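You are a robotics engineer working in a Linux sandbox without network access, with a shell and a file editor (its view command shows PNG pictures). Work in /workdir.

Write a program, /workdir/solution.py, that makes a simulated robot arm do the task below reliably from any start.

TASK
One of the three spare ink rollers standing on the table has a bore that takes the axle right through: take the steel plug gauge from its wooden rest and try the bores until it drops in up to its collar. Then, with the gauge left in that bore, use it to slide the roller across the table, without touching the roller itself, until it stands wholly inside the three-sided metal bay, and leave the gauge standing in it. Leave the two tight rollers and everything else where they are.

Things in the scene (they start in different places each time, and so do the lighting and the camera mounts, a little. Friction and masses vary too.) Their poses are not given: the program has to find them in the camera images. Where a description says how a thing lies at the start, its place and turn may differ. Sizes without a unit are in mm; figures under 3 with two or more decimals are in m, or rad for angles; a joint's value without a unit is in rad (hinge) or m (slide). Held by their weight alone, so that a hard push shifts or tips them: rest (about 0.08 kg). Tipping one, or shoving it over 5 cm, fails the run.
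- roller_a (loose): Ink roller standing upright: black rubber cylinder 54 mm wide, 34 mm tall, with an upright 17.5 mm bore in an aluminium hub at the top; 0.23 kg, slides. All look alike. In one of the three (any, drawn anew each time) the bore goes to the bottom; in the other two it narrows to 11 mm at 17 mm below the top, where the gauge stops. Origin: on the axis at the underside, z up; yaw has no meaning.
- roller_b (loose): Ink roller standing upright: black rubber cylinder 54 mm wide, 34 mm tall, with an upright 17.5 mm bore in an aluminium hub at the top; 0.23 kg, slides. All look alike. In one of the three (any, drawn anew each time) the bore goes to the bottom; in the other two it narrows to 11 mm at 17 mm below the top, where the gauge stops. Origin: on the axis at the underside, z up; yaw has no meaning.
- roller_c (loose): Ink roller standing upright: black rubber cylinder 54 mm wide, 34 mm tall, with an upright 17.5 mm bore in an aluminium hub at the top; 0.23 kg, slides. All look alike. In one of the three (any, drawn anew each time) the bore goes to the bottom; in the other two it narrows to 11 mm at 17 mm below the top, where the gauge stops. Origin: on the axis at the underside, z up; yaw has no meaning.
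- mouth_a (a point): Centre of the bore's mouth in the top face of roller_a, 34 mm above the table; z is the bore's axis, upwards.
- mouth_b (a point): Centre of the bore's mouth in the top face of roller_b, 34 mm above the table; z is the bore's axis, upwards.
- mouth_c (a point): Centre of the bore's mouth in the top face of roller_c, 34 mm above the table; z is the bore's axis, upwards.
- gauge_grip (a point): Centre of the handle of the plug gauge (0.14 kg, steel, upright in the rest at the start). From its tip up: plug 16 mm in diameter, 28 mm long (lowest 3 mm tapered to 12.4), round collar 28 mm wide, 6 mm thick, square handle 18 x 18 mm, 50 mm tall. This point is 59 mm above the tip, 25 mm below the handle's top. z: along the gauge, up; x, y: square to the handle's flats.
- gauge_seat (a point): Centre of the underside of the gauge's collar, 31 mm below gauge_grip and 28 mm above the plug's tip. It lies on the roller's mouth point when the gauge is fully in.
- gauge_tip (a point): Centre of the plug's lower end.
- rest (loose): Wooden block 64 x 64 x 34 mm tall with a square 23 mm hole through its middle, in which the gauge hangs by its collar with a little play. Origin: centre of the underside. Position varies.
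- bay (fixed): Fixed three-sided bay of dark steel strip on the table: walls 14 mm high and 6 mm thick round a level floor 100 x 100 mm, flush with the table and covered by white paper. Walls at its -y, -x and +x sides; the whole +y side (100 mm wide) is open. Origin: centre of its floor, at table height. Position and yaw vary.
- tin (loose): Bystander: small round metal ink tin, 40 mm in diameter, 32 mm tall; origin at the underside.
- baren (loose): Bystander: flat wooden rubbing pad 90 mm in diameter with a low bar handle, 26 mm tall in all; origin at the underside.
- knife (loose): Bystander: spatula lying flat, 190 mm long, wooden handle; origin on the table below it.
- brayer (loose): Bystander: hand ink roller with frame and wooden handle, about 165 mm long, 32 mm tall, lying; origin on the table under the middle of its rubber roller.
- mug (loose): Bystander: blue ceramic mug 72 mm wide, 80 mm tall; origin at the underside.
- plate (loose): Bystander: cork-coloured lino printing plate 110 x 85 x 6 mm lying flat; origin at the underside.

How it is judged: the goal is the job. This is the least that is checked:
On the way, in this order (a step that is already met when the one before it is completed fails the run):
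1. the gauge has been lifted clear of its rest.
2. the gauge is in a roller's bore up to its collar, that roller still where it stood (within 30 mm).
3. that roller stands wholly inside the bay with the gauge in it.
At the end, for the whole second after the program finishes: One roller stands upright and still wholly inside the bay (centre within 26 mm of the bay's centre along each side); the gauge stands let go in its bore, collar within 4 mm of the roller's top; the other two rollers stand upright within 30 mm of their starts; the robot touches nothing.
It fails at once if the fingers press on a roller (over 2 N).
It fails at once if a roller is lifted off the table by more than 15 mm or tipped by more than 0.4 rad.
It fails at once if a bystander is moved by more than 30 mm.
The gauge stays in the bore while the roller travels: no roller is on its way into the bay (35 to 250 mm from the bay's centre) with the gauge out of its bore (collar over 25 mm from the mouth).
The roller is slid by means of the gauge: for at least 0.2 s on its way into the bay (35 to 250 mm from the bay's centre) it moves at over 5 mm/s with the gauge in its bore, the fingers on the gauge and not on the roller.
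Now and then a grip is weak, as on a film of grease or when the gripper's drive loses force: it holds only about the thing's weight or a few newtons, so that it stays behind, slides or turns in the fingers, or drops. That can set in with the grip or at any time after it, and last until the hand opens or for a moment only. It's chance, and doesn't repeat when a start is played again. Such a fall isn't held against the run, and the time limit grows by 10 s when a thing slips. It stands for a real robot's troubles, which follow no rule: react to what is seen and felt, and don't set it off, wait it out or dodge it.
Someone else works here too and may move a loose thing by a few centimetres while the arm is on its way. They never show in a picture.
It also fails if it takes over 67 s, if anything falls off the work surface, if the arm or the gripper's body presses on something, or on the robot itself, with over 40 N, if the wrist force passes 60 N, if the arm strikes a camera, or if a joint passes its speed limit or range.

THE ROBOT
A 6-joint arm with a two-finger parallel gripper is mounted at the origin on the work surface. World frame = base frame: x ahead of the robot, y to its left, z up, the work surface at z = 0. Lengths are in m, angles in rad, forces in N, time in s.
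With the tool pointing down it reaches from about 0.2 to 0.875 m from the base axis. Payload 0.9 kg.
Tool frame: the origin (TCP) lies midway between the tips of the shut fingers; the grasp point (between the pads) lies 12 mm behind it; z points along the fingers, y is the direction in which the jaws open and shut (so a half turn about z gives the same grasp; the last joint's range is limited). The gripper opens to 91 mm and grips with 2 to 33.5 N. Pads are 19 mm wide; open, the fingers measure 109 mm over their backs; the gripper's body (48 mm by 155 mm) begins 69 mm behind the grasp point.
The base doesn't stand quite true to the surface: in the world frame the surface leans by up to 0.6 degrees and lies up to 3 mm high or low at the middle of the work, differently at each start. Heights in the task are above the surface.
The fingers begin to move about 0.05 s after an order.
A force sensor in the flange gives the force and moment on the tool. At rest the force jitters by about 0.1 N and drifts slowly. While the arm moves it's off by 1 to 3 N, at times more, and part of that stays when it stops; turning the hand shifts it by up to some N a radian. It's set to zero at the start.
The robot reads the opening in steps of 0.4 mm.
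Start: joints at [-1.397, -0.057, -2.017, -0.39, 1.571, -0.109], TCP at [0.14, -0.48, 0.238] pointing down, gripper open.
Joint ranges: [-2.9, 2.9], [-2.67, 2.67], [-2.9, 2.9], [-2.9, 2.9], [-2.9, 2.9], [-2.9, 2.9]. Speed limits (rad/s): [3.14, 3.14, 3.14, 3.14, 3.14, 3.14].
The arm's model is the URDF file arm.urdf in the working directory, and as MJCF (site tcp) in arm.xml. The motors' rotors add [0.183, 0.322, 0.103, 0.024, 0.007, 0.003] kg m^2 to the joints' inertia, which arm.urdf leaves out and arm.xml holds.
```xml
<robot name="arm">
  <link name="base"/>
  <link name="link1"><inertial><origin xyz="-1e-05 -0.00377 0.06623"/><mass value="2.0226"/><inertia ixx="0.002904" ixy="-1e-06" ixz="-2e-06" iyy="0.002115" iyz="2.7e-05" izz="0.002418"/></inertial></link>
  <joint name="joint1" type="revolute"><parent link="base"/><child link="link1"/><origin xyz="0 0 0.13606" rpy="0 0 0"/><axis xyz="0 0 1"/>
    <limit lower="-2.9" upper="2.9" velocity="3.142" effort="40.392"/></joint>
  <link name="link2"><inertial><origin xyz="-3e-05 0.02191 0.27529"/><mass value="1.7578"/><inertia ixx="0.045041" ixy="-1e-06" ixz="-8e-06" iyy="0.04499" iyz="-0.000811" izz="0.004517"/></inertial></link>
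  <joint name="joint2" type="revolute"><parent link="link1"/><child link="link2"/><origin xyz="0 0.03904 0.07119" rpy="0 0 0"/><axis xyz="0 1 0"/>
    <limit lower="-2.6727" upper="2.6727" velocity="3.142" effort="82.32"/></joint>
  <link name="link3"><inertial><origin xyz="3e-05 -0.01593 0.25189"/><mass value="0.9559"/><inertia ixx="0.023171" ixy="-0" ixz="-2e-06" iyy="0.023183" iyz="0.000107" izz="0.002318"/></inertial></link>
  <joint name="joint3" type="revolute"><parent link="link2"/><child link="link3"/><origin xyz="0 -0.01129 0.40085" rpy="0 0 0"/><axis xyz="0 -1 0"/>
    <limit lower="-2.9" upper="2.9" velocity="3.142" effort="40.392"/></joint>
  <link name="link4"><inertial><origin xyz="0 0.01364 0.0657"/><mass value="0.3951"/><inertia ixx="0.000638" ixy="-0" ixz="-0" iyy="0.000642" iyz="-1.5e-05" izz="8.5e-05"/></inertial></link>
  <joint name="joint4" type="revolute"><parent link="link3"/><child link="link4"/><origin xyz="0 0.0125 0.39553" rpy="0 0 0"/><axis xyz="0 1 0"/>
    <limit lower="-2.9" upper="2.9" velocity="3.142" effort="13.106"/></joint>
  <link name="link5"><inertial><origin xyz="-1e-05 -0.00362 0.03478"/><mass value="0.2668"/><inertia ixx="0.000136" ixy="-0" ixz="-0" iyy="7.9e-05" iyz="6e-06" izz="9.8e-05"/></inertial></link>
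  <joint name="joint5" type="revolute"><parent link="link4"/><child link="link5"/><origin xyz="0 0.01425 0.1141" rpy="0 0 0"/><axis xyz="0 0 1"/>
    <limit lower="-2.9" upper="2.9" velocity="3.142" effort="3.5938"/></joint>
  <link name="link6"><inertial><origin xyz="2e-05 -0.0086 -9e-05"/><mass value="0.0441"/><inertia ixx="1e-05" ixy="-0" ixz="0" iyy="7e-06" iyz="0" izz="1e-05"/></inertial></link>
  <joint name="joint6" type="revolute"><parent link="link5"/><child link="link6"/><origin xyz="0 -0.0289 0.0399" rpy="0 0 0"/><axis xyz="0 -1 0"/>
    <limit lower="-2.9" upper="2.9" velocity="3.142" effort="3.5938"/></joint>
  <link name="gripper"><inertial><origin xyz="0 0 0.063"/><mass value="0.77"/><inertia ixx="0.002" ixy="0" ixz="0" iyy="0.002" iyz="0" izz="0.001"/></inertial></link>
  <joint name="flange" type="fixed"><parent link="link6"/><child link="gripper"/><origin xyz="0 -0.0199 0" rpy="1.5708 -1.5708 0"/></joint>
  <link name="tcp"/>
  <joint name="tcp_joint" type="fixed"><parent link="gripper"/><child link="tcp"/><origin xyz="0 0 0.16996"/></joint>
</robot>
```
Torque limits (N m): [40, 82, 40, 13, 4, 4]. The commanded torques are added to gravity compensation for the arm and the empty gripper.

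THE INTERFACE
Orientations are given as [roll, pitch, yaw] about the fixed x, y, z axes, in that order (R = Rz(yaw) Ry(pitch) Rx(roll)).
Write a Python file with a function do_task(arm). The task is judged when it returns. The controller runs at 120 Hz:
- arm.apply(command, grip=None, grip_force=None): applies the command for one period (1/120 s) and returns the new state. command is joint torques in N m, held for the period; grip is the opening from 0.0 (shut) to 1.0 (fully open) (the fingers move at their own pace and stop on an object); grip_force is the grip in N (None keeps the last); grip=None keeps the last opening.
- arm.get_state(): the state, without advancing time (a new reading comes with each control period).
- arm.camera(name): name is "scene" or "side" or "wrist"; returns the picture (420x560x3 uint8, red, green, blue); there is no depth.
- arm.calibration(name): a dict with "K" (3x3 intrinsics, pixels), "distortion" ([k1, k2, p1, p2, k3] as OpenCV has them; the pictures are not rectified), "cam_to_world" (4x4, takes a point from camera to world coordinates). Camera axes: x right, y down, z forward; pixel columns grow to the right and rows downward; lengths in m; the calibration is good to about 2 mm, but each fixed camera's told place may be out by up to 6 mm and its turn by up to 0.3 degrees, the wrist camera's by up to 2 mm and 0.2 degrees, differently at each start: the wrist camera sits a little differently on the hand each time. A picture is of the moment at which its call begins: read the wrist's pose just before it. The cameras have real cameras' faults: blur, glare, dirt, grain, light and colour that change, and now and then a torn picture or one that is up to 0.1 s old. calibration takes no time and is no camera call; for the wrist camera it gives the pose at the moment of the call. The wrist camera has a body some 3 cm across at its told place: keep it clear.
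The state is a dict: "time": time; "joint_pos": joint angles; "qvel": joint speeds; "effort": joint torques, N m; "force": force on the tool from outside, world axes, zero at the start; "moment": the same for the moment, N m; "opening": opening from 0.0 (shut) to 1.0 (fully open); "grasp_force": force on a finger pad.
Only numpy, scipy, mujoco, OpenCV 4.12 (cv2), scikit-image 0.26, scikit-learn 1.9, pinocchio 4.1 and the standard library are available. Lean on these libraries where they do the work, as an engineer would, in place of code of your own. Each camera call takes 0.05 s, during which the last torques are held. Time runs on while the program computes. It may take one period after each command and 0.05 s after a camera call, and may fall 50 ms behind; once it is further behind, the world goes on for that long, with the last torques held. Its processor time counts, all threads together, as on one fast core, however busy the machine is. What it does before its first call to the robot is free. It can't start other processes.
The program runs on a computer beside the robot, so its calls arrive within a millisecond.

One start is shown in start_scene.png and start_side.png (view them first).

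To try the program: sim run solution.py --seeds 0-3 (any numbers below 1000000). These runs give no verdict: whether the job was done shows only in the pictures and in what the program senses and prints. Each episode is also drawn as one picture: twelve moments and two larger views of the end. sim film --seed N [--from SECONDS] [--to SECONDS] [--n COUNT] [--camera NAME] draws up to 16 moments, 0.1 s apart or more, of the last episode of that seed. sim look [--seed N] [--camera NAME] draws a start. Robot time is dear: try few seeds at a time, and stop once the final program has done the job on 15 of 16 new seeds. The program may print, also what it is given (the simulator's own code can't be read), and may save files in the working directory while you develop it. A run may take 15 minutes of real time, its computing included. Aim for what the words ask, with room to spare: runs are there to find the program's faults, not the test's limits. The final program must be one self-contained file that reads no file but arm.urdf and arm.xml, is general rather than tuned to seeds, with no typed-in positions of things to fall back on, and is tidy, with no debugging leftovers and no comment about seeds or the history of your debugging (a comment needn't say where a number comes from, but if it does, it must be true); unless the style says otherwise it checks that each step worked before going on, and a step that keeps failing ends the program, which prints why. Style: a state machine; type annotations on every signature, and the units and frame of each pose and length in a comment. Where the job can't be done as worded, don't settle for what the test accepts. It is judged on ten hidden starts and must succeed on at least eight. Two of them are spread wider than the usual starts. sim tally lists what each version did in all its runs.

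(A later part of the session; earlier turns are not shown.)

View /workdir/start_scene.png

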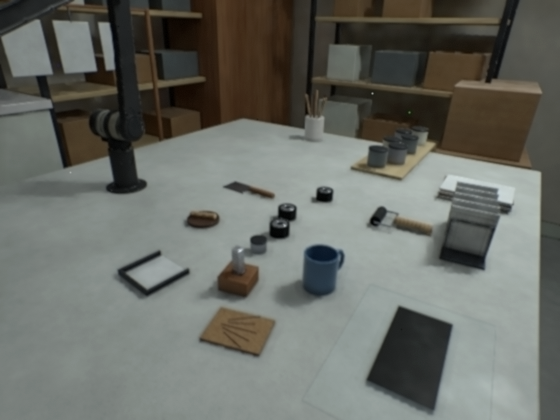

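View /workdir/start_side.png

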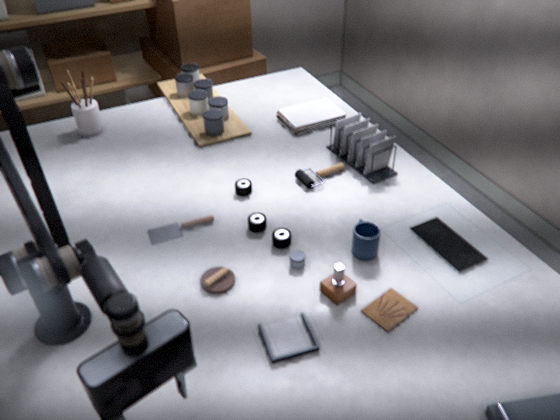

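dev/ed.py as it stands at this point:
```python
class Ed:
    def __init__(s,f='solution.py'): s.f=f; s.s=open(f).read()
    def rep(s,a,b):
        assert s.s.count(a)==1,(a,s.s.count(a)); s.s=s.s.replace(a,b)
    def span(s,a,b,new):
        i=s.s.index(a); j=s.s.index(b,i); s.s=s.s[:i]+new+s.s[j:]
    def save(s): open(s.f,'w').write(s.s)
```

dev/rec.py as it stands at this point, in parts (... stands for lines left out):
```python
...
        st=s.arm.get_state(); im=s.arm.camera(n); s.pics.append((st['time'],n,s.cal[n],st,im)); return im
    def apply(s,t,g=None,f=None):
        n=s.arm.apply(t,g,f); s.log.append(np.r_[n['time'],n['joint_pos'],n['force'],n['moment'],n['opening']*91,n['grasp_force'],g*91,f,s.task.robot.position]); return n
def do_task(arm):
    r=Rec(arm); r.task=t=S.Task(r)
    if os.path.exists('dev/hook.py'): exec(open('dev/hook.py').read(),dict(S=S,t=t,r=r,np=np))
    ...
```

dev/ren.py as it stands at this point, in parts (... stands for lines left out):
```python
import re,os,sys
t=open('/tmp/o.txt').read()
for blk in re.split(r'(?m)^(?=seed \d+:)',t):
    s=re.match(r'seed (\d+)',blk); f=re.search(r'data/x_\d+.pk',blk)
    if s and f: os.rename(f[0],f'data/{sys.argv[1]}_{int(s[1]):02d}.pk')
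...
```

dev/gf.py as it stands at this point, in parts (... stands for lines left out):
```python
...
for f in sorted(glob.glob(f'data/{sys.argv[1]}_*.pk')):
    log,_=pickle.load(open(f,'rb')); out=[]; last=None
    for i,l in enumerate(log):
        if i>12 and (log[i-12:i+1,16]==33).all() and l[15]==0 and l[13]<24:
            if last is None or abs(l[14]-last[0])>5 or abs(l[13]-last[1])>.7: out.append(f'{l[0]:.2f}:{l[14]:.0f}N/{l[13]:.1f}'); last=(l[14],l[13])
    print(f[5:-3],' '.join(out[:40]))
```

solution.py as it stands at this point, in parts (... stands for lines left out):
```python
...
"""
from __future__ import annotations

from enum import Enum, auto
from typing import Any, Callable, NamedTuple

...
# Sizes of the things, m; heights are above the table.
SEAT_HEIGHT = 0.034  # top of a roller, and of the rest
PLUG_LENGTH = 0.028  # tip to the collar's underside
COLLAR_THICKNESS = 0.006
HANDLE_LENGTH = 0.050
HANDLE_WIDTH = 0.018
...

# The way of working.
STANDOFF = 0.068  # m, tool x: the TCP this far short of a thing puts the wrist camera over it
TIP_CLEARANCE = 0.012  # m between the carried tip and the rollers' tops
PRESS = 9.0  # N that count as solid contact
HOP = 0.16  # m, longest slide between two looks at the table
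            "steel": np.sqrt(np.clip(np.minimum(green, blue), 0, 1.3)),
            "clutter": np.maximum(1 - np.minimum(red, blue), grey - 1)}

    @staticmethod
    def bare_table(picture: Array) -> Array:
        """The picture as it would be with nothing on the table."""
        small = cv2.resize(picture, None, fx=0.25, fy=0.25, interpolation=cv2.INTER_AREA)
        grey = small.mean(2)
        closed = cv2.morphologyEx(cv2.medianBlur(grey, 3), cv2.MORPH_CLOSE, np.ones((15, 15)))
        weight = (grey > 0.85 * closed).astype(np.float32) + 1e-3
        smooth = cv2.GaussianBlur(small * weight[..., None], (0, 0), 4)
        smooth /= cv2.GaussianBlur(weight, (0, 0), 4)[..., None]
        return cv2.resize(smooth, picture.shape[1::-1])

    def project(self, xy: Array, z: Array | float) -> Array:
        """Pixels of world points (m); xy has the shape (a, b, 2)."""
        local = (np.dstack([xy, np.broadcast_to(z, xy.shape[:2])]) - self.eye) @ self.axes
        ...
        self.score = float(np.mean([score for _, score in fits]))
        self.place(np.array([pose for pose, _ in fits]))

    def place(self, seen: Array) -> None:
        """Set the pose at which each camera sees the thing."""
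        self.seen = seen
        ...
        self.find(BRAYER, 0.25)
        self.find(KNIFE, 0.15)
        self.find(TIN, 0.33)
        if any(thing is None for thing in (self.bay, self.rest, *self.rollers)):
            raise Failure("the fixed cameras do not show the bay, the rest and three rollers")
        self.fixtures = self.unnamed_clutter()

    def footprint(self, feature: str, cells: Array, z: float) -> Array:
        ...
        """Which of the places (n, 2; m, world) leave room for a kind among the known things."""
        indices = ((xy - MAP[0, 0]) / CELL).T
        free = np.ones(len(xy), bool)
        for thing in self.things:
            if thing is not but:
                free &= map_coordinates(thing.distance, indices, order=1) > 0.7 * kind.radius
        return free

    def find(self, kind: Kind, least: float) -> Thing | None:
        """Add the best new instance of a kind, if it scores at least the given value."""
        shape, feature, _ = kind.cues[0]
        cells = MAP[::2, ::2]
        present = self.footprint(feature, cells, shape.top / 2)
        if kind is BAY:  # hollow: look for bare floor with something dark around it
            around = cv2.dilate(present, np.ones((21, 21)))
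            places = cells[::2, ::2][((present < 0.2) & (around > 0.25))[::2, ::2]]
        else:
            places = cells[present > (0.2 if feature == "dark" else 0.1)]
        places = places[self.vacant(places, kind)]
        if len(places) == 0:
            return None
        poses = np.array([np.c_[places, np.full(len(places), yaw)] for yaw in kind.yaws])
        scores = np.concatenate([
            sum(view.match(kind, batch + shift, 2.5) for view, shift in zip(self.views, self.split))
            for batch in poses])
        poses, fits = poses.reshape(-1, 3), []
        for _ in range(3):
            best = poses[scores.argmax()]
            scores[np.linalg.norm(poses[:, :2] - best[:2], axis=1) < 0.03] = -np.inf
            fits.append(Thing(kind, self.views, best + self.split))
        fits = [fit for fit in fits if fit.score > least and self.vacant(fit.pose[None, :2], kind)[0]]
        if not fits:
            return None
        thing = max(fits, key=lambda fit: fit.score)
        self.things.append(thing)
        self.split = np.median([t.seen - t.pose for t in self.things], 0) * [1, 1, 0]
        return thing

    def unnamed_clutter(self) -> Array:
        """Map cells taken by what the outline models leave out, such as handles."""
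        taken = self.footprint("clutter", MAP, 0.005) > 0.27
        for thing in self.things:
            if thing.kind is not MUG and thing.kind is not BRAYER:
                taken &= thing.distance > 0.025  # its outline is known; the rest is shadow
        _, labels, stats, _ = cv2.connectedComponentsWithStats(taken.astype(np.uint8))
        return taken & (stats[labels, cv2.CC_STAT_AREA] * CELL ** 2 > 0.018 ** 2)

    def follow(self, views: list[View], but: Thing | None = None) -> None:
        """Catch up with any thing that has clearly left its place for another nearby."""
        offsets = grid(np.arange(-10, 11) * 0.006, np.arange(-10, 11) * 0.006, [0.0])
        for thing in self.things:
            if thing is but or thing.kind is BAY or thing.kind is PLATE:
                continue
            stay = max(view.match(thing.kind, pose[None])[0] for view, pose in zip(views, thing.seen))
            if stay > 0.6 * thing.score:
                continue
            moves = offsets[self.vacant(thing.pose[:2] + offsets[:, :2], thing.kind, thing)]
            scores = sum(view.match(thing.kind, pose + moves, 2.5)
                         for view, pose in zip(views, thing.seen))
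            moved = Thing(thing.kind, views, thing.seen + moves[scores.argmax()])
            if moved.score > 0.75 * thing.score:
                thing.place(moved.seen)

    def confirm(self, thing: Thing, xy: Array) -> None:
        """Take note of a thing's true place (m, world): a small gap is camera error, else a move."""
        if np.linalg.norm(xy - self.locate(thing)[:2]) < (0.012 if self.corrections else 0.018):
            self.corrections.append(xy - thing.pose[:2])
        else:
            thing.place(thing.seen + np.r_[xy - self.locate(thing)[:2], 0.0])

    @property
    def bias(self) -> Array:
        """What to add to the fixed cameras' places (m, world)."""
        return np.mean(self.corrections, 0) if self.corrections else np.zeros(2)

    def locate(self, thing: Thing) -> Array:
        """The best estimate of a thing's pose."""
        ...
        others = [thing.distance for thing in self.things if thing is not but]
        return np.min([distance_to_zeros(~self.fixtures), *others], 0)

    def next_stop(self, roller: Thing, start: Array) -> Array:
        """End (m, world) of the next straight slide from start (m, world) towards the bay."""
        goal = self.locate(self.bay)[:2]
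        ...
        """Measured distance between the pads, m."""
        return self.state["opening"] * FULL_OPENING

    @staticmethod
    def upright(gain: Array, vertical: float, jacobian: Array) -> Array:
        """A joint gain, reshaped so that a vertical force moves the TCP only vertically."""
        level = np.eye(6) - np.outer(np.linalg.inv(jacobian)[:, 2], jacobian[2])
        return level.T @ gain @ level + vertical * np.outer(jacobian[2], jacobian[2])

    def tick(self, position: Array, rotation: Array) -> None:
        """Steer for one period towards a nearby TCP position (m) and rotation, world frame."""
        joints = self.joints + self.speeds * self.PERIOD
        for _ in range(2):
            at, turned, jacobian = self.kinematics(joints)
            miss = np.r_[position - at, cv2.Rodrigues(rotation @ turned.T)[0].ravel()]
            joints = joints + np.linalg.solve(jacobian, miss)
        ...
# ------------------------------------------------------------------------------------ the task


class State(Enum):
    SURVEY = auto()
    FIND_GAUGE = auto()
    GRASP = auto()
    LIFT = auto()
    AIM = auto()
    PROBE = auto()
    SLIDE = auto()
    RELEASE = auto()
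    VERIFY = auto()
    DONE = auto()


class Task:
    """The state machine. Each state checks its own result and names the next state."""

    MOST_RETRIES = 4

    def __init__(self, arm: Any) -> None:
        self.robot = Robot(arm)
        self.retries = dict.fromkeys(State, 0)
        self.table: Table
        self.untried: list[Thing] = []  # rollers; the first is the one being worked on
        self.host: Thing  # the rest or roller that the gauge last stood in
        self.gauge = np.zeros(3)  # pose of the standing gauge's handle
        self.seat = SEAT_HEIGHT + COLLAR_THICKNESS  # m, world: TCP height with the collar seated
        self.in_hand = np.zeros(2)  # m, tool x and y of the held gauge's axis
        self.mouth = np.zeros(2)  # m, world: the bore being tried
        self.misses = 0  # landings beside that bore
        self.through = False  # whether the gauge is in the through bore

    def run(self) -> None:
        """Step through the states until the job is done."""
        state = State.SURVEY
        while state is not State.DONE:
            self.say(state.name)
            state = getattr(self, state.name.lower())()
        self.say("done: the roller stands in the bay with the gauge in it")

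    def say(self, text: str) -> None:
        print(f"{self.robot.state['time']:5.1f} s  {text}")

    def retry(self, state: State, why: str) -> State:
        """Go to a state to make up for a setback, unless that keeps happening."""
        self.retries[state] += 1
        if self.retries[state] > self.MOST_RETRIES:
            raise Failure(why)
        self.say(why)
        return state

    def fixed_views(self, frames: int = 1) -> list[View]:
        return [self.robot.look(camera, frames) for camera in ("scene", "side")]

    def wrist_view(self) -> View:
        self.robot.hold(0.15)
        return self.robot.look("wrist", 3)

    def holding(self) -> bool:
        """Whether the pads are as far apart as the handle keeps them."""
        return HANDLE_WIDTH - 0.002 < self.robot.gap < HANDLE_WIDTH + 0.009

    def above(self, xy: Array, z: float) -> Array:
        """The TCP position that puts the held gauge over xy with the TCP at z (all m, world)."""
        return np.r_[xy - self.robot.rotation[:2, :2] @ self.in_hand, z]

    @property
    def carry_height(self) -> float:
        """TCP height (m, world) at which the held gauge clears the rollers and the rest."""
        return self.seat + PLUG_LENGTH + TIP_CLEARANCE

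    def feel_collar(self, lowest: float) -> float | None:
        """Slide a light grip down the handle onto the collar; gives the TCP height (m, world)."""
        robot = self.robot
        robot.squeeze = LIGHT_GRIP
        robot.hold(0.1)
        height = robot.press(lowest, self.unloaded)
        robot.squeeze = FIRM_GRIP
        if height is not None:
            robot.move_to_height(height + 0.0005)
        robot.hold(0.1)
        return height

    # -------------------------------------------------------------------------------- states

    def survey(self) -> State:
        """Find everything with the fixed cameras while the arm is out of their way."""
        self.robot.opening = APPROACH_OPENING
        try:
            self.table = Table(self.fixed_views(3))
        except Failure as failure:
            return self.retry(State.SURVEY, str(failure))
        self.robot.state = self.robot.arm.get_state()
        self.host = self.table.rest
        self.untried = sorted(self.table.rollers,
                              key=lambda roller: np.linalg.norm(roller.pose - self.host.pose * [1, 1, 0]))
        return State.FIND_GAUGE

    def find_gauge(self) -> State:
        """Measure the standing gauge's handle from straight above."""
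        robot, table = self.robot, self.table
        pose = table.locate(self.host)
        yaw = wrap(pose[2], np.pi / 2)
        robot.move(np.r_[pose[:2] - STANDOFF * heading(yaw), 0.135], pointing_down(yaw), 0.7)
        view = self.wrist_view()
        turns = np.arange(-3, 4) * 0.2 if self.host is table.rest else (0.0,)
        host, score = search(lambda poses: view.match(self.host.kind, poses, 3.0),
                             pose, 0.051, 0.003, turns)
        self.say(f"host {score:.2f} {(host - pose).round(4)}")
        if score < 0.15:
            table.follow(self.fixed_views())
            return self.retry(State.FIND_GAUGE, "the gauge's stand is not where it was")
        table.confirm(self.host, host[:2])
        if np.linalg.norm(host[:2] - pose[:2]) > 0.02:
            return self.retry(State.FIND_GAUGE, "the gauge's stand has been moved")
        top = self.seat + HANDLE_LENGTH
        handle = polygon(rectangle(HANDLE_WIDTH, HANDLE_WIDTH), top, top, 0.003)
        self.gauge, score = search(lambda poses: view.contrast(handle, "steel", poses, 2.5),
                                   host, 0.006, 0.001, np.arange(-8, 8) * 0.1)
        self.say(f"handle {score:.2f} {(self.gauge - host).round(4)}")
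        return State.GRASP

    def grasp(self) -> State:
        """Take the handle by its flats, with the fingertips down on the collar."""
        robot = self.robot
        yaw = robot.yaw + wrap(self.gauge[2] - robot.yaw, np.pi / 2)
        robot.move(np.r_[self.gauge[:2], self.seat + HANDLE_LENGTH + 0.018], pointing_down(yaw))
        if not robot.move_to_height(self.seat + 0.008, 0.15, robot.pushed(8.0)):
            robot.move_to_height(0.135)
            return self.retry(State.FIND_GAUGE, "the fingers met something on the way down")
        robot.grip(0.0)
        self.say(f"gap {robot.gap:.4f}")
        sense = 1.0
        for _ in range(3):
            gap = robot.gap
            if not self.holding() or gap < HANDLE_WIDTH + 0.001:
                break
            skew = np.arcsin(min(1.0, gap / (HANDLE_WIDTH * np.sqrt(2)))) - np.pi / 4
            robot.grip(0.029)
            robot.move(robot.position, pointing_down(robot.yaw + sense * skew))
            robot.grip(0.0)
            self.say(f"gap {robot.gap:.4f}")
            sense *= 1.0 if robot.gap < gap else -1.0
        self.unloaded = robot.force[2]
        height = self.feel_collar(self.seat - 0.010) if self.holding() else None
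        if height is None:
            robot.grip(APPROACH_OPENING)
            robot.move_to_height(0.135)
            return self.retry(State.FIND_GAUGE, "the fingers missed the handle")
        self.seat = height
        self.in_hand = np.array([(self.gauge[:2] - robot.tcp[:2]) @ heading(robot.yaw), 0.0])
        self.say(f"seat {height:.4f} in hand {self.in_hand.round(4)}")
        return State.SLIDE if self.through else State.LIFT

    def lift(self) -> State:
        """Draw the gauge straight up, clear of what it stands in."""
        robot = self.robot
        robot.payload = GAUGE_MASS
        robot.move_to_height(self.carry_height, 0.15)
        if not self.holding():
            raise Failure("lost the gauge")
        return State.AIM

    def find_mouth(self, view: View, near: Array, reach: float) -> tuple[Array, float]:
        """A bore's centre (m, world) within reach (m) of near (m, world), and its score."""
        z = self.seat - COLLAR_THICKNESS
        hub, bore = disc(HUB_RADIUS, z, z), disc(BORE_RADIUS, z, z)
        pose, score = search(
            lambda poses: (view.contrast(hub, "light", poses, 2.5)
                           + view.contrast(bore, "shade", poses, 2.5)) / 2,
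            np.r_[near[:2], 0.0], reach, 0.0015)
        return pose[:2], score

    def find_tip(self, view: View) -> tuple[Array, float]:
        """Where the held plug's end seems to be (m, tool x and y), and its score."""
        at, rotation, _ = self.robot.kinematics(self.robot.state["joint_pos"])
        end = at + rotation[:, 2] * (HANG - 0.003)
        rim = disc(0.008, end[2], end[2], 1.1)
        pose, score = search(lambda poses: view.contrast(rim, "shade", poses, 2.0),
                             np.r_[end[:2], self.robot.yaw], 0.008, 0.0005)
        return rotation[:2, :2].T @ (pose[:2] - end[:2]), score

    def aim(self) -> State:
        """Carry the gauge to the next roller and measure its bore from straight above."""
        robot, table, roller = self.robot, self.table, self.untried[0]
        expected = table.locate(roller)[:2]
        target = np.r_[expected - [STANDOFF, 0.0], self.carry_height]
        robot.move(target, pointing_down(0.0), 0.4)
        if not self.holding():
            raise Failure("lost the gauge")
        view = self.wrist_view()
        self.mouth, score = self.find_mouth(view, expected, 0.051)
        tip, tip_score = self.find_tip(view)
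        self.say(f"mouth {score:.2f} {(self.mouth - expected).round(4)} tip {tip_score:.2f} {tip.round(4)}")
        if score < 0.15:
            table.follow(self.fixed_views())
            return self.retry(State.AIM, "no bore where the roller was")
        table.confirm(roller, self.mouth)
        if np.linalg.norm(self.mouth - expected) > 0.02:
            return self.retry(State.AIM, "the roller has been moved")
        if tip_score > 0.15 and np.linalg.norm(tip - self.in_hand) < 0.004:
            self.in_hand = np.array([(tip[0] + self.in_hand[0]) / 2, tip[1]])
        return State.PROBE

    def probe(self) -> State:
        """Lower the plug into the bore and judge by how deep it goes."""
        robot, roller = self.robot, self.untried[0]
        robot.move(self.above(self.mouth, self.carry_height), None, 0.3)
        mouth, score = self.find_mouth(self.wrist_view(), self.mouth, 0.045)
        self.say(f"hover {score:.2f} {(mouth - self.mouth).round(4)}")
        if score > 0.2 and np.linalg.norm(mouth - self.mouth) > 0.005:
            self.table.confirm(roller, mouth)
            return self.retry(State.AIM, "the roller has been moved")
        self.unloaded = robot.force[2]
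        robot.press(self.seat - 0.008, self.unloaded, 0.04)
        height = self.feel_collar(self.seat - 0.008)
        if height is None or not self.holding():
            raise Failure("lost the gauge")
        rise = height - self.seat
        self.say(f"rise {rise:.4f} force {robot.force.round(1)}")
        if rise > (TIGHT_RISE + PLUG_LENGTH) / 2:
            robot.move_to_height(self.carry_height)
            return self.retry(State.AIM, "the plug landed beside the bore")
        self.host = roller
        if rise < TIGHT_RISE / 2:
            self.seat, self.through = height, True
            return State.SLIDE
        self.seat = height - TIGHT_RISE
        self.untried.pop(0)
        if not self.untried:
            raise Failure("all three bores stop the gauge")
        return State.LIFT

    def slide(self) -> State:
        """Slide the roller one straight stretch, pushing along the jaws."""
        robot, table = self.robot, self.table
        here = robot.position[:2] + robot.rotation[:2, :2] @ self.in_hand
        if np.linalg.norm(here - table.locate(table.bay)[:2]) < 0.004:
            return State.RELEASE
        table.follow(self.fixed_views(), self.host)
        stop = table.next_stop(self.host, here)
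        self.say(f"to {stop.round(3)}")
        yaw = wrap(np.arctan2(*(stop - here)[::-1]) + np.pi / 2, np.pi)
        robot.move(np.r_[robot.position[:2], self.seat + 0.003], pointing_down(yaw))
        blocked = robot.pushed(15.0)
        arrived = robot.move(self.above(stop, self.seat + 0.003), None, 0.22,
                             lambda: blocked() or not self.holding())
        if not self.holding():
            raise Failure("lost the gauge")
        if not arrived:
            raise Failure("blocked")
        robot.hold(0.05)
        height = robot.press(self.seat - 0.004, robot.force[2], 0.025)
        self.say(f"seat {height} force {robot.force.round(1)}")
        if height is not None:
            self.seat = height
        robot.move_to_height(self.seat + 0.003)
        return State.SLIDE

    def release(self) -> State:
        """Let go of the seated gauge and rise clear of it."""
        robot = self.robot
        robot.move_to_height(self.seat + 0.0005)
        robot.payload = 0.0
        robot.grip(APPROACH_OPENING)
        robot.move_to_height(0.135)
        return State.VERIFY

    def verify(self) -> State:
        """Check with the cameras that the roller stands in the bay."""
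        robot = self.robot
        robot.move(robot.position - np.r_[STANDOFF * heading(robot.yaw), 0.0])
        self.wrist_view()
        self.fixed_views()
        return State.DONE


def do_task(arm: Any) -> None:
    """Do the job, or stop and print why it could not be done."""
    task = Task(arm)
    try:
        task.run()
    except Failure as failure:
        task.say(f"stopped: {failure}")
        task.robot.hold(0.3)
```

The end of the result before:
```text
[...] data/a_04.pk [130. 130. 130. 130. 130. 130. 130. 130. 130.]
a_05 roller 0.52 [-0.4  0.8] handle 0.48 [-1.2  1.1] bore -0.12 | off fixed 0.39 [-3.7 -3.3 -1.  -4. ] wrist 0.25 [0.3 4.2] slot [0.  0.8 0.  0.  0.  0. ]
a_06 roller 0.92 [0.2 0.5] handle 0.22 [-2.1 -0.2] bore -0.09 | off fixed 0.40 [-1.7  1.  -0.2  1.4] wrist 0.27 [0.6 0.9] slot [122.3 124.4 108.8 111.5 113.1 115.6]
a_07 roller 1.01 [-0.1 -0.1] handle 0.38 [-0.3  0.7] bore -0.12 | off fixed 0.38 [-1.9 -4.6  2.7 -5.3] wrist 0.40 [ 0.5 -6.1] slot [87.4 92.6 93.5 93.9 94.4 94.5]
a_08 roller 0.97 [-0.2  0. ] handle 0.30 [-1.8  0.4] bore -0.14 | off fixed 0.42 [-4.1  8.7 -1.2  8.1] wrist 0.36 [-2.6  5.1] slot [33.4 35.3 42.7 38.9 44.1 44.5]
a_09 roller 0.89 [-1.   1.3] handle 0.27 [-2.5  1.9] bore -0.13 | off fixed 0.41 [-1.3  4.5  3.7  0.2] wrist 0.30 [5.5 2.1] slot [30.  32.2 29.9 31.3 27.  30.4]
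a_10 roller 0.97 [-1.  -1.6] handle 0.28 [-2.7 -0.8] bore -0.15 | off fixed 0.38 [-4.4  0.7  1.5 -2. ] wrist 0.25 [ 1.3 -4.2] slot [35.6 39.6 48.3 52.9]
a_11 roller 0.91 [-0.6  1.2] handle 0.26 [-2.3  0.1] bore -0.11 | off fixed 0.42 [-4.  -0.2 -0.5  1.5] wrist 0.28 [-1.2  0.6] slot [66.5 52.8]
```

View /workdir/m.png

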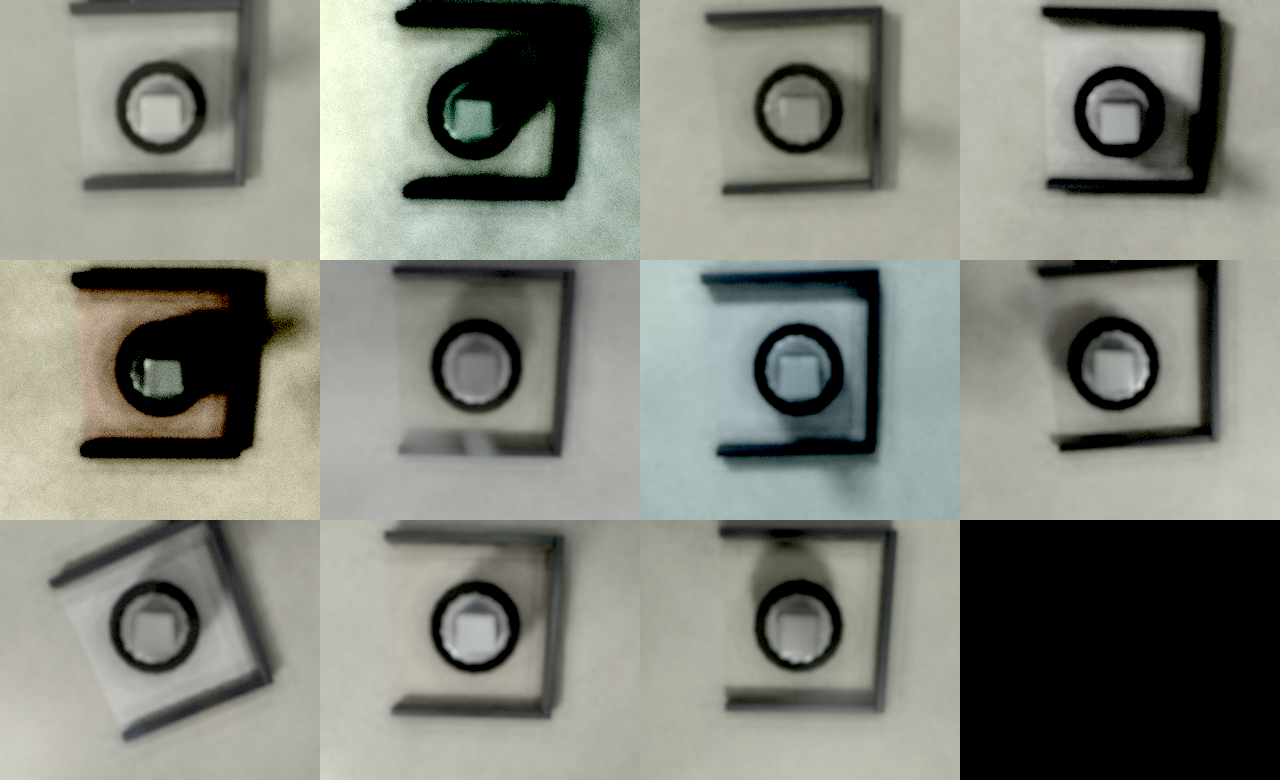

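```bash
cd /workdir; python - <<'E'
import sys; sys.path.insert(0,'dev')
from ed import Ed
e=Ed()
e.span("class State(Enum):","def do_task",'''class State(Enum):
    SURVEY = auto()
    FIND_GAUGE = auto()
    GRASP = auto()
    LIFT = auto()
    AIM = auto()
    PROBE = auto()
    REGRIP = auto()
    SLIDE = auto()
    RELEASE = auto()
    VERIFY = auto()
    DONE = auto()


class Task:
    """The state machine. Each state checks its own result and names the next state."""

    MOST_RETRIES = 4  # for each sort of setback
    # Aiming offsets (m, world x and y) after 0, 1, 2, ... landings beside a bore.
    NUDGES = 0.002 * np.array([(0, 0), (0, 0), (1, 0), (-1, 0), (0, 1), (0, -1)])

    def __init__(self, arm: Any) -> None:
        self.robot = Robot(arm)
        self.setbacks: Counter[str] = Counter()
        self.table: Table
        self.untried: list[Thing] = []  # rollers; the first is the one being worked on
        self.host: Thing  # the rest or roller that the gauge last stood in
        self.rise = 0.0  # m between the collar and the host's top
        self.through = False  # whether the host is the roller with the through bore
        self.seat = SEAT_HEIGHT + COLLAR_THICKNESS  # m, world z of a seated collar's top, nearby
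        self.gauge = np.zeros(3)  # pose of the standing gauge's handle
        self.in_hand = np.zeros(2)  # m, tool x and y of the held gauge's axis
        self.just_set_down = False  # then in_hand is stale, but the gauge is known to be fully up
        self.suspect_grip = False  # the gauge seems to slip although the pads press hard
        self.unloaded = 0.0  # N, the vertical force reading with nothing touched
        self.mouth = np.zeros(2)  # m, world: the bore being tried
        self.misses = 0  # landings beside that bore

    def run(self) -> None:
        """Step through the states until the job is done."""
        state = State.SURVEY
        while state is not State.DONE:
            self.say(state.name)
            state = getattr(self, state.name.lower())()
        self.say("done: the roller stands in the bay with the gauge in it")

    def say(self, text: str) -> None:
        print(f"{self.robot.state['time']:5.1f} s  {text}")

    def retry(self, state: State, why: str) -> State:
        """Go to a state to make up for a setback, unless that keeps happening."""
        self.setbacks[why] += 1
        if self.setbacks[why] > self.MOST_RETRIES:
            raise Failure(f"{why}, again and again")
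        self.say(why)
        return state

    # ------------------------------------------------------------------------------- sensing

    def fixed_views(self, frames: int = 1) -> list[View]:
        return [self.robot.look(camera, frames) for camera in ("scene", "side")]

    def wrist_view(self) -> View:
        self.robot.hold(0.12)
        return self.robot.look("wrist", 3)

    def holding(self) -> bool:
        """Whether the pads are as far apart as the handle keeps them."""
        return HANDLE_WIDTH - 0.002 < self.robot.gap < HANDLE_WIDTH + 0.009

    def grip_failing(self) -> bool:
        """Whether a firm grip has lost the handle or much of its force."""
        return not self.holding() or self.robot.state["grasp_force"] < 0.6 * FIRM_GRIP

    def find_host(self, view: View, near: Array) -> tuple[Array, float]:
        """The pose of what the gauge stands in, sought around a pose, and its score."""
        if self.host is self.table.rest:
            return search(lambda poses: view.match(REST, poses, 3.0), near, 0.051, 0.003,
                          np.arange(-3, 4) * 0.2)
        z = self.seat - COLLAR_THICKNESS
        body, hub = disc(ROLLER_RADIUS, z), disc(HUB_RADIUS, z, z)
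        return search(lambda poses: (view.contrast(body, "shade", poses, 2.5)
                                     + view.contrast(hub, "light", poses, 2.5)) / 2,
                      near, 0.04, 0.0015)

    def find_mouth(self, view: View, near: Array, reach: float) -> tuple[Array, float]:
        """An open bore's centre within reach (m) of near (both m, world), and its score."""
        z = self.seat - COLLAR_THICKNESS
        hub, bore = disc(HUB_RADIUS, z, z), disc(BORE_RADIUS, z, z)
        pose, score = search(lambda poses: (view.contrast(hub, "light", poses, 2.5)
                                            + view.contrast(bore, "shade", poses, 2.5)) / 2,
                             np.r_[near, 0.0], reach, 0.0015)
        return pose[:2], score

    def find_tip(self, view: View) -> tuple[Array, float]:
        """Where the held plug's end seems to be (m, tool x and y), and its score."""
        at, rotation, _ = self.robot.kinematics(self.robot.state["joint_pos"])
        end = at + rotation[:, 2] * (HANG - TAPER_LENGTH)
        rim = disc(PLUG_RADIUS, end[2], end[2], 1.1)
        pose, score = search(lambda poses: view.contrast(rim, "shade", poses, 2.0),
                             np.r_[end[:2], self.robot.yaw], 0.008, 0.0005)
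        return rotation[:2, :2].T @ (pose[:2] - end[:2]), score

    # ------------------------------------------------------------------------------ handling

    @property
    def carry_height(self) -> float:
        """TCP height (m, world) at which the held gauge clears the rollers and the rest."""
        return self.seat + PLUG_LENGTH + TIP_CLEARANCE

    @property
    def gauge_xy(self) -> Array:
        """Where the held gauge is, m, world."""
        return self.robot.position[:2] + self.robot.rotation[:2, :2] @ self.in_hand

    def above(self, xy: Array, z: float) -> Array:
        """The TCP position that puts the held gauge over xy with the TCP at z (all m, world)."""
        return np.r_[xy - self.robot.rotation[:2, :2] @ self.in_hand, z]

    def carry(self, position: Array, rotation: Array | None, speed: float) -> bool:
        """Robot.move with the gauge in the hand; stops if the grip fails or something is met."""
        blocked = self.robot.pushed(12.0)
        return self.robot.move(position, rotation, speed,
                               lambda: self.grip_failing() or blocked()) and not self.grip_failing()

    def feel_collar(self, lowest: float) -> float | None:
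        """Slide a light grip down the handle onto the collar, then grip firmly.

        Returns the collar's height, or None if it is not met above lowest (both m, world).
        """
        robot = self.robot
        robot.squeeze = LIGHT_GRIP
        robot.hold(0.1)
        height = robot.press(lowest, self.unloaded)
        robot.squeeze = FIRM_GRIP
        if height is not None:
            robot.move_to_height(height + 0.0005)
        robot.hold(0.1)
        return height if self.holding() else None

    def square_up(self) -> None:
        """Turn the hand until the pads lie on the handle's flats; the gap tells the skew."""
        robot, sense = self.robot, 1.0
        for _ in range(3):
            gap = robot.gap
            if not self.holding() or gap < HANDLE_WIDTH + 0.001:
                return
            skew = np.arcsin(min(1.0, gap / (HANDLE_WIDTH * np.sqrt(2)))) - np.pi / 4
            robot.grip(0.029)
            robot.move(robot.position, pointing_down(robot.yaw + sense * skew))
            robot.grip(0.0)
            sense *= 1.0 if robot.gap < gap else -1.0

    def withdraw(self) -> None:
        """Open the hand and rise above the standing gauge."""
        self.robot.payload = 0.0
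        self.robot.grip(APPROACH_OPENING)
        self.robot.move_to_height(LOOK_HEIGHT)

    # -------------------------------------------------------------------------------- states

    def survey(self) -> State:
        """Find everything with the fixed cameras while the arm is out of their way."""
        self.robot.opening = APPROACH_OPENING
        table = Table(self.fixed_views(3))
        if table.bay is None or table.rest is None or None in table.rollers:
            return self.retry(State.SURVEY, "the bay, the rest or a roller is not to be seen")
        self.table, self.host = table, table.rest
        self.untried = sorted(table.rollers,
                              key=lambda roller: np.linalg.norm((roller.pose - table.rest.pose)[:2]))
        self.gauge = table.rest.pose
        return State.FIND_GAUGE

    def find_gauge(self) -> State:
        """Measure the standing gauge from straight above."""
        robot, table = self.robot, self.table
        expected, yaw = table.locate(self.host), wrap(self.gauge[2], np.pi / 2)
        robot.move(np.r_[expected[:2] - STANDOFF * heading(yaw), LOOK_HEIGHT],
                   pointing_down(yaw), 0.6)
        view = self.wrist_view()
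        host, score = self.find_host(view, expected)
        self.say(f"#host {score:.2f} {(host - expected).round(4)}")
        if score < 0.15:
            table.follow(self.fixed_views())
            return self.retry(State.FIND_GAUGE, "the gauge is not where it stood")
        if table.confirm(self.host, host[:2]):
            return self.retry(State.FIND_GAUGE, "the gauge has been moved")
        if self.host is table.rest:  # there it has play, and may be turned any way
            top = self.seat + HANDLE_LENGTH
            handle = polygon(rectangle(HANDLE_WIDTH, HANDLE_WIDTH), top, top, 0.003)
            self.gauge, score = search(lambda poses: view.contrast(handle, "steel", poses, 2.5),
                                       host, 0.006, 0.001, np.arange(-8, 8) * 0.1)
            self.say(f"#handle {score:.2f} {(self.gauge - host).round(4)}")
        else:
            self.gauge = np.r_[host[:2], yaw]
        return State.GRASP

    def grasp(self) -> State:
        """Take the handle by its flats, with the fingertips down on the collar."""
        robot, collar = self.robot, self.seat + self.rise
        yaw = robot.yaw + wrap(self.gauge[2] - robot.yaw, np.pi / 2)
        robot.move(np.r_[self.gauge[:2], collar + HANDLE_LENGTH + 0.018], pointing_down(yaw))
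        host, score = self.find_host(self.wrist_view(), self.table.locate(self.host))
        self.say(f"#over {score:.2f} {(host - self.gauge).round(4)}")
        if score > 0.25 and np.linalg.norm((host - self.gauge)[:2]) > 0.012:
            self.table.confirm(self.host, host[:2])
            return self.retry(State.FIND_GAUGE, "the gauge has been moved")
        height = None
        if robot.move_to_height(collar + 0.009, 0.13, robot.pushed(8.0)):
            robot.hold(0.05)
            self.unloaded = robot.force[2]
            robot.grip(0.0)
            self.square_up()
            if self.holding():
                height = self.feel_collar(collar - (0.010 if self.host is self.table.rest else 0.003))
        if height is None:
            self.withdraw()
            return self.retry(State.FIND_GAUGE, "the fingers missed the handle")
        self.seat = height - self.rise
        self.in_hand = np.array([(self.gauge[:2] - robot.position[:2]) @ heading(robot.yaw), 0.0])
        self.gauge[2] = robot.yaw
        self.say(f"#seat {height:.4f} gap {robot.gap:.4f}")
        return State.SLIDE if self.through else State.LIFT

    def lift(self) -> State:
        """Draw the gauge straight up, so far that the fingers would leave it if it stayed behind."""
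        robot = self.robot
        if self.grip_failing():
            return self.retry(State.REGRIP, "the grip is weak")
        robot.payload = GAUGE_MASS
        height = max(robot.position[2] + HANDLE_LENGTH + 0.005, self.carry_height)
        if not self.carry(np.r_[robot.position[:2], height], None, 0.15):
            return self.retry(State.REGRIP, "the grip failed in the lift")
        robot.hold(0.08)
        if self.grip_failing():
            return self.retry(State.REGRIP, "the grip failed in the lift")
        return State.AIM

    def aim(self) -> State:
        """Carry the gauge to beside the next roller; measure its bore, and the plug in the hand."""
        robot, table, roller = self.robot, self.table, self.untried[0]
        expected = table.locate(roller)[:2]
        yaw = table.open_side(roller)
        target = np.r_[expected - STANDOFF * heading(yaw), self.carry_height]
        stops = [target]
        if table.passes_mug(robot.position[:2], target[:2]):
            high = self.carry_height + MUG_HEIGHT - SEAT_HEIGHT
            stops = [np.r_[robot.position[:2], high], np.r_[target[:2], high], target]
        self.unloaded = robot.force[2]
        if not all(self.carry(stop, pointing_down(yaw), 0.3) for stop in stops):
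            return self.retry(State.REGRIP, "the grip failed on the way")
        view = self.wrist_view()
        if self.grip_failing():
            return self.retry(State.REGRIP, "the grip failed on the way")

        tip, score = self.find_tip(view)
        self.say(f"#tip {score:.2f} {tip.round(4)} yaw {yaw:.2f}")
        expected_tip = score > 0.15 and abs(tip - self.in_hand).max() < 0.0035
        if not (expected_tip or self.just_set_down):
            self.suspect_grip = True
            return self.retry(State.REGRIP, "the plug is not seen where it should hang")
        if score > 0.15 and abs(tip[1]) < 0.0035:
            self.in_hand = tip

        self.mouth, score = self.find_mouth(view, expected, 0.051)
        self.say(f"#mouth {score:.2f} {(self.mouth - expected).round(4)}")
        if score < 0.15:
            table.follow(self.fixed_views())
            return self.retry(State.AIM, "there is no bore where the roller stood")
        if table.confirm(roller, self.mouth):
            return self.retry(State.AIM, "the roller has been moved")
        return State.PROBE

    def probe(self) -> State:
        """Lower the plug into the bore and judge by how deep it goes."""
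        robot, roller = self.robot, self.untried[0]
        target = self.above(self.mouth + self.NUDGES[self.misses], self.carry_height)
        if not self.carry(target, None, 0.2):
            return self.retry(State.REGRIP, "the grip failed on the way")
        mouth, score = self.find_mouth(self.wrist_view(), self.mouth, 0.036)
        self.say(f"#hover {score:.2f} {(mouth - self.mouth).round(4)}")
        if score > 0.25 and np.linalg.norm(mouth - self.mouth) > 0.005:
            self.table.confirm(roller, mouth)
            return self.retry(State.AIM, "the roller has been moved")
        self.unloaded, self.just_set_down = robot.force[2], False
        robot.press(self.seat - 0.005, self.unloaded, 0.04)
        height = self.feel_collar(self.seat - 0.005)
        if height is None:
            if not self.holding():
                return self.retry(State.REGRIP, "the grip failed over the bore")
            self.table.follow(self.fixed_views())
            return self.retry(State.LIFT, "the plug came down beside the roller")
        rise = height - self.seat
        self.say(f"the collar stops {1000 * rise:.0f} mm above the mouth")
        if rise > (TIGHT_RISE + PLUG_LENGTH) / 2:
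            self.misses += 1
            self.just_set_down = True
            return self.retry(State.LIFT, "the plug landed beside the bore")
        self.host, self.misses, self.through = roller, 0, rise < TIGHT_RISE / 2
        self.rise = 0.0 if self.through else TIGHT_RISE
        self.seat, self.gauge[2] = height - self.rise, robot.yaw
        if self.through:
            return State.SLIDE
        self.untried.remove(roller)
        if not self.untried:
            raise Failure("all three bores stop the gauge")
        return State.LIFT

    def regrip(self) -> State:
        """Stand a slipping gauge on whatever is under it and take it afresh."""
        robot, height = self.robot, None
        lowest = self.seat - (0.003 if self.through else COLLAR_THICKNESS + 0.005)
        if self.holding():
            robot.press(lowest, self.unloaded, 0.10)
            height = self.feel_collar(lowest)
        if height is not None and (self.suspect_grip or self.grip_failing()):
            robot.move_to_height(height + 0.002)
            robot.grip(HANDLE_WIDTH + 0.008)
            robot.grip(0.0)
            height = self.feel_collar(height - 0.003) if self.holding() else None
        self.suspect_grip = False
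        self.say(f"#regrip {height} seat {self.seat}")
        in_host = np.linalg.norm(self.gauge_xy - self.table.locate(self.host)[:2]) < 0.015
        if height is None:
            self.withdraw()
            if not (in_host or self.through):
                raise Failure("the gauge has fallen")
            return self.retry(State.FIND_GAUGE, "the gauge has left the hand")
        self.just_set_down = not in_host
        return State.SLIDE if self.through else State.LIFT

    def slide(self) -> State:
        """Slide the roller one straight stretch, pushing along the jaws rather than by friction."""
        robot, table = self.robot, self.table
        if np.linalg.norm(self.gauge_xy - table.locate(table.bay)[:2]) < 0.004:
            return State.RELEASE
        if self.grip_failing():
            return self.retry(State.REGRIP, "the grip is weak")
        table.follow(self.fixed_views(), self.host)
        stop = table.next_stop(self.host, self.gauge_xy)
        self.say(f"#to {stop.round(3)}")
        dx, dy = stop - self.gauge_xy
        yaw = robot.yaw + wrap(np.arctan2(dx, -dy) - robot.yaw, np.pi)
        yaw = yaw if abs(yaw) < 1.8 else wrap(yaw, np.pi)
        height = self.seat + 0.003  # spares the roller from being pressed on a sloping table
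        robot.move_to_height(height)
        robot.move(robot.position, pointing_down(yaw))
        self.unloaded = robot.force[2]
        arrived = self.carry(self.above(stop, height), None, 0.18)
        table.relocate(self.host, self.gauge_xy)
        self.gauge[2] = robot.yaw
        if self.grip_failing():
            return self.retry(State.REGRIP, "the grip failed in the slide")
        if not arrived:
            table.obstruct(self.gauge_xy, stop)
            self.carry(self.above(self.gauge_xy - 0.015 * heading(np.arctan2(dy, dx)), height),
                       None, 0.1)
            return self.retry(State.SLIDE, "the roller has met something")
        robot.hold(0.05)
        self.unloaded = robot.force[2]
        collar = robot.press(self.seat - 0.003, self.unloaded, 0.025)
        if collar is None:
            return self.retry(State.REGRIP, "the collar is not felt under the fingertips")
        self.seat = collar
        robot.move_to_height(collar + 0.001)
        robot.hold(0.05)
        return State.SLIDE

    def release(self) -> State:
        """Let go of the seated gauge and rise clear of it."""
        self.withdraw()
        return State.VERIFY

    def verify(self) -> State:
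        """Check by sight that the roller stands well inside the bay, with its bore plugged."""
        robot, table = self.robot, self.table
        robot.move(robot.position - np.r_[STANDOFF * heading(robot.yaw), 0.0])
        _, open_bore = self.find_bore(self.wrist_view(), table.locate(self.host))
        self.say(f"#bore {open_bore:.2f}")
        if open_bore > 0.3:
            raise Failure("the gauge is not in the roller's bore")
        roller = Thing.near(ROLLER, self.fixed_views(2), self.host.seen, 0.03)
        self.say(f"#final {roller.score:.2f} {(roller.pose - table.bay.pose).round(4)}")
        if roller.score < 0.2:
            return self.retry(State.VERIFY, "the roller is not seen in the bay")
        offset = (roller.pose - table.bay.pose)[:2]
        if np.linalg.norm(offset) > 0.016:
            table.corrections = [table.locate(self.host)[:2] - roller.pose[:2]]
            self.host.place(roller.seen)
            return self.retry(State.FIND_GAUGE, "the roller stands off the bay's centre")
        return State.DONE


''')
e.rep('''        _, open_bore = self.find_bore(self.wrist_view(), table.locate(self.host))
''','''        view = self.wrist_view()
        pose, _ = self.find_host(view, table.locate(self.host))
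        z = self.seat - COLLAR_THICKNESS
        open_bore = view.contrast(disc(BORE_RADIUS, z, z), "shade", pose[None], 2.5)[0]
''')
e.rep("open_bore > 0.3","open_bore > 0.25")
e.rep("from enum import","from collections import Counter\nfrom enum import")
e.rep("COLLAR_THICKNESS = 0.006","PLUG_RADIUS = 0.008\nTAPER_LENGTH = 0.003\nCOLLAR_THICKNESS = 0.006")
e.rep("TIP_CLEARANCE =","LOOK_HEIGHT = 0.135  # m, world z of the empty hand's TCP when it looks at the gauge\nTIP_CLEARANCE =")
e.rep('''        if any(thing is None for thing in (self.bay, self.rest, *self.rollers)):
            raise Failure("the fixed cameras do not show the bay, the rest and three rollers")
''','')
e.rep("    def place(self, seen",'''    @staticmethod
    def near(kind: Kind, views: list[View], seen: Array, reach: float,
             allowed: Callable[[Array], Array] | None = None) -> Thing:
        """The best fit within reach (m) of each camera's pose, among allowed places (m, world)."""
        steps = np.arange(-reach, reach + 0.001, 0.006)
        moves = grid(steps, steps, [0.0])
        scores = sum(view.match(kind, pose + moves, 2.5) for view, pose in zip(views, seen))
        if allowed is not None:
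            scores[~allowed((seen.mean(0) + moves)[:, :2])] = -np.inf
        return Thing(kind, views, seen + moves[scores.argmax()])

    def place(self, seen''')
e.span("        offsets = grid(np.arange(-10, 11)","    @property\n    def bias",'''        for thing in self.things:
            if thing is but or thing is self.bay:
                continue
            stay = max(view.match(thing.kind, pose[None])[0] for view, pose in zip(views, thing.seen))
            if stay > 0.6 * thing.score:
                continue
            moved = Thing.near(thing.kind, views, thing.seen, 0.06,
                               lambda xy: self.vacant(xy, thing.kind, thing))
            if moved.score > 0.75 * thing.score:
                print("#moved", thing.kind.radius, (moved.pose - thing.pose).round(3), stay, moved.score, thing.score)
                thing.place(moved.seen)

    def confirm(self, thing: Thing, xy: Array) -> bool:
        """Take note of a thing's true place (m, world); tells whether it has been moved far.

        A small gap to the expected place is put down to the fixed cameras' mounting errors.
        """
        gap = np.linalg.norm(xy - self.locate(thing)[:2])
        if gap < (0.010 if self.corrections else 0.018):
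            self.corrections.append(xy - thing.pose[:2])
        else:
            self.relocate(thing, xy)
        return bool(gap > 0.018)

    def relocate(self, thing: Thing, xy: Array) -> None:
        """Put a thing at its new true place (m, world)."""
        thing.place(thing.seen + np.r_[xy - self.locate(thing)[:2], 0.0])

    def obstruct(self, roller_xy: Array, towards: Array) -> None:
        """Mark what stopped a roller on its way towards a place (both m, world)."""
        way = (towards - roller_xy) / (np.linalg.norm(towards - roller_xy) + 1e-6)
        spot = roller_xy + (ROLLER_RADIUS + CELL) * way - self.bias
        self.fixtures |= np.linalg.norm(MAP - spot, axis=2) < 2 * CELL

''')
e.rep("    def next_stop(",'''    def open_side(self, roller: Thing) -> float:
        """A tool yaw (rad, world) for looking at a roller with bare table under the gauge."""
        yaws = np.arange(-4, 5) * 0.3
        spots = self.locate(roller)[:2] - np.multiply.outer([STANDOFF, STANDOFF + 0.02], heading(yaws).T)
        room = map_coordinates(self.clearance(roller), self.cell(spots).T, order=1).min(1)
        return float(yaws[np.argmax(np.minimum(room, 0.03) - 0.005 * abs(yaws))])

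    def passes_mug(self, start: Array, end: Array) -> bool:
        """Whether a gauge carried from start to end (m, world) could catch the mug's handle."""
        if self.mug is None:
            return True
        line = np.linspace(start, end, 30)
        return bool(np.linalg.norm(line - self.locate(self.mug)[:2], axis=1).min() < 0.088)

    def next_stop(''')
e.save()
E
cat > dev/go.sh <<'E'
#!/bin/bash
# go.sh tag seeds
sim run dev/rec.py --seeds $2 > /tmp/o.txt; python dev/ren.py $1 > data/$1_$2.txt
python - data/$1_$2.txt <<'P'
import sys,re
for b in re.split(r'(?m)^(?=seed \d+:)',open(sys.argv[1]).read()):
    L=[l.strip() for l in b.splitlines() if not re.search(r'printed:|data/x|drawn|#to |^\d+ run',l)]
    if not L: continue
    print(L[0],L[1][L[1].find('{'):]); o=[]
    for l in L[2:]:
        m=re.match(r'([\d.]+) s  (.*)',l); t,x=(m[1],m[2]) if m else ('',l)
        if x.isupper() and x!='REGRIP': continue
        if x[0]=='#': o.append(re.sub(r'-?\d\.\d*e[-+]\d+|-?0\.\d{3,}',lambda k:f'{float(k[0])*1000:.1f}',re.sub(' +',' ',x[1:])))
        elif x.startswith('the collar stops'): o.append('RISE'+x.split()[3])
        else: o.append(f'<<{t} {x}>>')
    print('   ',' | '.join(o))
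P
python dev/gf.py $1 | tail -n 20
E
chmod +x dev/go.sh; sed -i 's/and l\[15\]==0 and l\[13\]<24/and (log[i-40:i+1,15]==0).all()/; s/if last is None or abs(l\[14\]-last\[0\])>5 or abs(l\[13\]-last\[1\])>.7/if last is None or (l[14]<21)!=(last[0]<21) or abs(l[13]-last[1])>2/; s/i>12/i>40/' dev/gf.py; dev/go.sh b 22-29
```

```text
seed 22: ran (29.75 s, 0.98 s of it while the program computed) {'wrist_N': 9.31, 'joint_speed': 0.57}
    host 0.30 [ 3.5 -1.0 0. ] | handle 0.48 [ 0.3 -0.3 -236.8] | over 0.29 [0.7 1.6 268.8] | seat 38.7 gap 17.9 | tip 0.56 [-1.6 0.7] yaw 0.00 | mouth 0.45 [-1.7 2.6] | hover 0.24 [ 1.5 -0.9] | RISE10 | tip 0.55 [-2.1 1.3] yaw 0.00 | mouth 0.41 [-0.6 4.1] | hover 0.28 [ 1.1 -0.2] | RISE0 | bore -0.14 | final 0.44 [0.2 4.0 57.0 ] | <<28.4 done: the roller stands in the bay with the gauge in it>>
seed 23: ran (37.03 s, 1.18 s of it while the program computed) {'wrist_N': 11.62, 'joint_speed': 0.57}
    host 0.31 [ 7.5 -3.8 -19.2] | handle 0.34 [ 0.2 -0.3 196.8] | over 0.23 [-1.2 0.5 -190.4] | seat 43.3 gap 17.9 | <<6.4 the grip is weak>> | <<6.4 REGRIP>> | regrip 43.3 seat 43.3 | <<8.7 the grip failed in the lift>> | <<8.7 REGRIP>> | regrip 43.3 seat 43.3 | tip 0.23 [-1.1 1.2] yaw 0.00 | mouth 0.46 [-0.5 2.4] | hover 0.28 [0.3 0.1] | RISE-1 | bore -0.07 | final 0.43 [-1.7 -1.0 6.4] | <<35.7 done: the roller stands in the bay with the gauge in it>>
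seed 24: ran (32.72 s, 1.19 s of it while the program computed) {'wrist_N': 8.95, 'joint_speed': 0.57}
    host 0.37 [3.0 5.1 12.8] | handle 0.36 [-0.2 -0.5 240.0] | over 0.30 [ 0. 1.4 -252.8] | seat 38.8 gap 17.9 | tip 0.22 [ 0.9 -0.4] yaw 0.00 | mouth 0.47 [2.2 14.0 ] | hover 0.30 [ 0.1 -0.5] | RISE13 | tip 0.26 [ 0.6 -0.3] yaw -0.60 | mouth 0.43 [2.1 14.3] | hover 0.29 [ 0.7 -0.6] | RISE2 | moved 27.0 [-3.0 -14.0 0. ] 200.2 389.5 442.1 | bore -0.05 | final 0.40 [0.9 0.1 81.3] | <<31.4 done: the roller stands in the bay with the gauge in it>>
seed 25: ran (28.82 s, 0.81 s of it while the program computed) {'wrist_N': 8.09, 'joint_speed': 0.57}
    host 0.39 [-3.3 1.5 0. ] | handle 0.50 [ 1.9 -1.0 -206.4] | over 0.38 [-1.4 1.0 225.6] | seat 39.8 gap 17.9 | tip 0.30 [-1.0 -0.9] yaw 0.00 | mouth 0.57 [0.1 3.2] | hover 0.36 [0.9 0.1] | RISE10 | tip 0.30 [-1.1 -0.3] yaw 0.30 | mouth 0.57 [-1.0 2.5] | hover 0.36 [0.6 0.2] | RISE1 | bore -0.09 | final 0.47 [-3.0 4.7 249.6] | <<27.5 done: the roller stands in the bay with the gauge in it>>
seed 26: ran (36.97 s, 0.99 s of it while the program computed) {'wrist_N': 8.65, 'joint_speed': 0.57}
    host 0.45 [-1.4 -2.1 0. ] | handle 0.35 [-0.2 0. -69.6] | over 0.28 [0.9 0.5 56.8] | seat 38.4 gap 17.9 | tip 0.18 [-0.5 -0.1] yaw -0.30 | mouth 0.40 [-0.8 6.1] | hover 0.34 [0.1 0. ] | RISE10 | tip 0.22 [-0.7 -0. ] yaw 0.00 | mouth 0.43 [0. 6.8] | hover 0.33 [0. 0.1] | RISE10 | tip 0.27 [-1.1 0.1] yaw 0.00 | mouth 0.42 [0.4 6.1] | hover 0.33 [0. 0.] | RISE0 | bore -0.07 | final 0.43 [ 1.5 5.2 -209.6] | <<35.7 done: the roller stands in the bay with the gauge in it>>
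seed 27: ran (22.32 s, 1.13 s of it while the program computed) {'wrist_N': 8.66, 'joint_speed': 0.57}
    host 0.40 [ 3.5 -1.5 -32.0 ] | handle 0.36 [-0.2 -0.3 -92.0 ] | over 0.29 [-0.1 0.3 76.0 ] | seat 41.7 gap 17.9 | tip 0.23 [0.3 2.5] yaw 0.00 | mouth 0.46 [-0.8 1.5] | hover 0.29 [0.6 0. ] | RISE1 | bore -0.05 | final 0.42 [1.1 2.0 144.0 ] | <<21.0 done: the roller stands in the bay with the gauge in it>>
seed 28: ran (37.03 s, 0.93 s of it while the program computed) {'wrist_N': 8.11, 'joint_speed': 0.57}
    host 0.36 [ 3.0 -4.8 0. ] | handle 0.41 [ 0.3 -0.3 0.24 ] | over 0.27 [ 0.2 1.7 -252.8] | seat 43.0 gap 17.9 | tip 0.25 [-0. 0.4] yaw 0.00 | mouth 0.50 [1.6 0.4] | hover 0.31 [ 0.8 -0.1] | RISE11 | tip 0.24 [-0.1 0.1] yaw 0.00 | mouth 0.50 [-0.6 3.2] | hover 0.30 [0.8 0. ] | RISE11 | tip 0.23 [-0.4 -0.6] yaw 0.00 | mouth 0.49 [0. 1.9] | hover 0.28 [ 0.9 -0.1] | RISE1 | bore -0.09 | final 0.46 [-1.6 1.6 183.0 ] | <<35.7 done: the roller stands in the bay with the gauge in it>>
seed 29: ran (28.62 s, 0.85 s of it while the program computed) {'wrist_N': 8.54, 'joint_speed': 0.57}
b_22 6.16:36N/17.9
b_23 6.30:6N/17.9 8.13:36N/17.9 8.62:20N/17.9 9.22:24N/17.9 9.23:17N/17.9 10.88:36N/17.9
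b_24 6.12:37N/17.9
b_25 5.99:37N/17.9
b_26 6.21:36N/17.9
b_27 6.28:38N/17.9
b_28 5.99:36N/17.9
b_29 5.97:37N/17.9
Traceback (most recent call last):
  File "<stdin>", line 9, in <module>
IndexError: string index out of range
```

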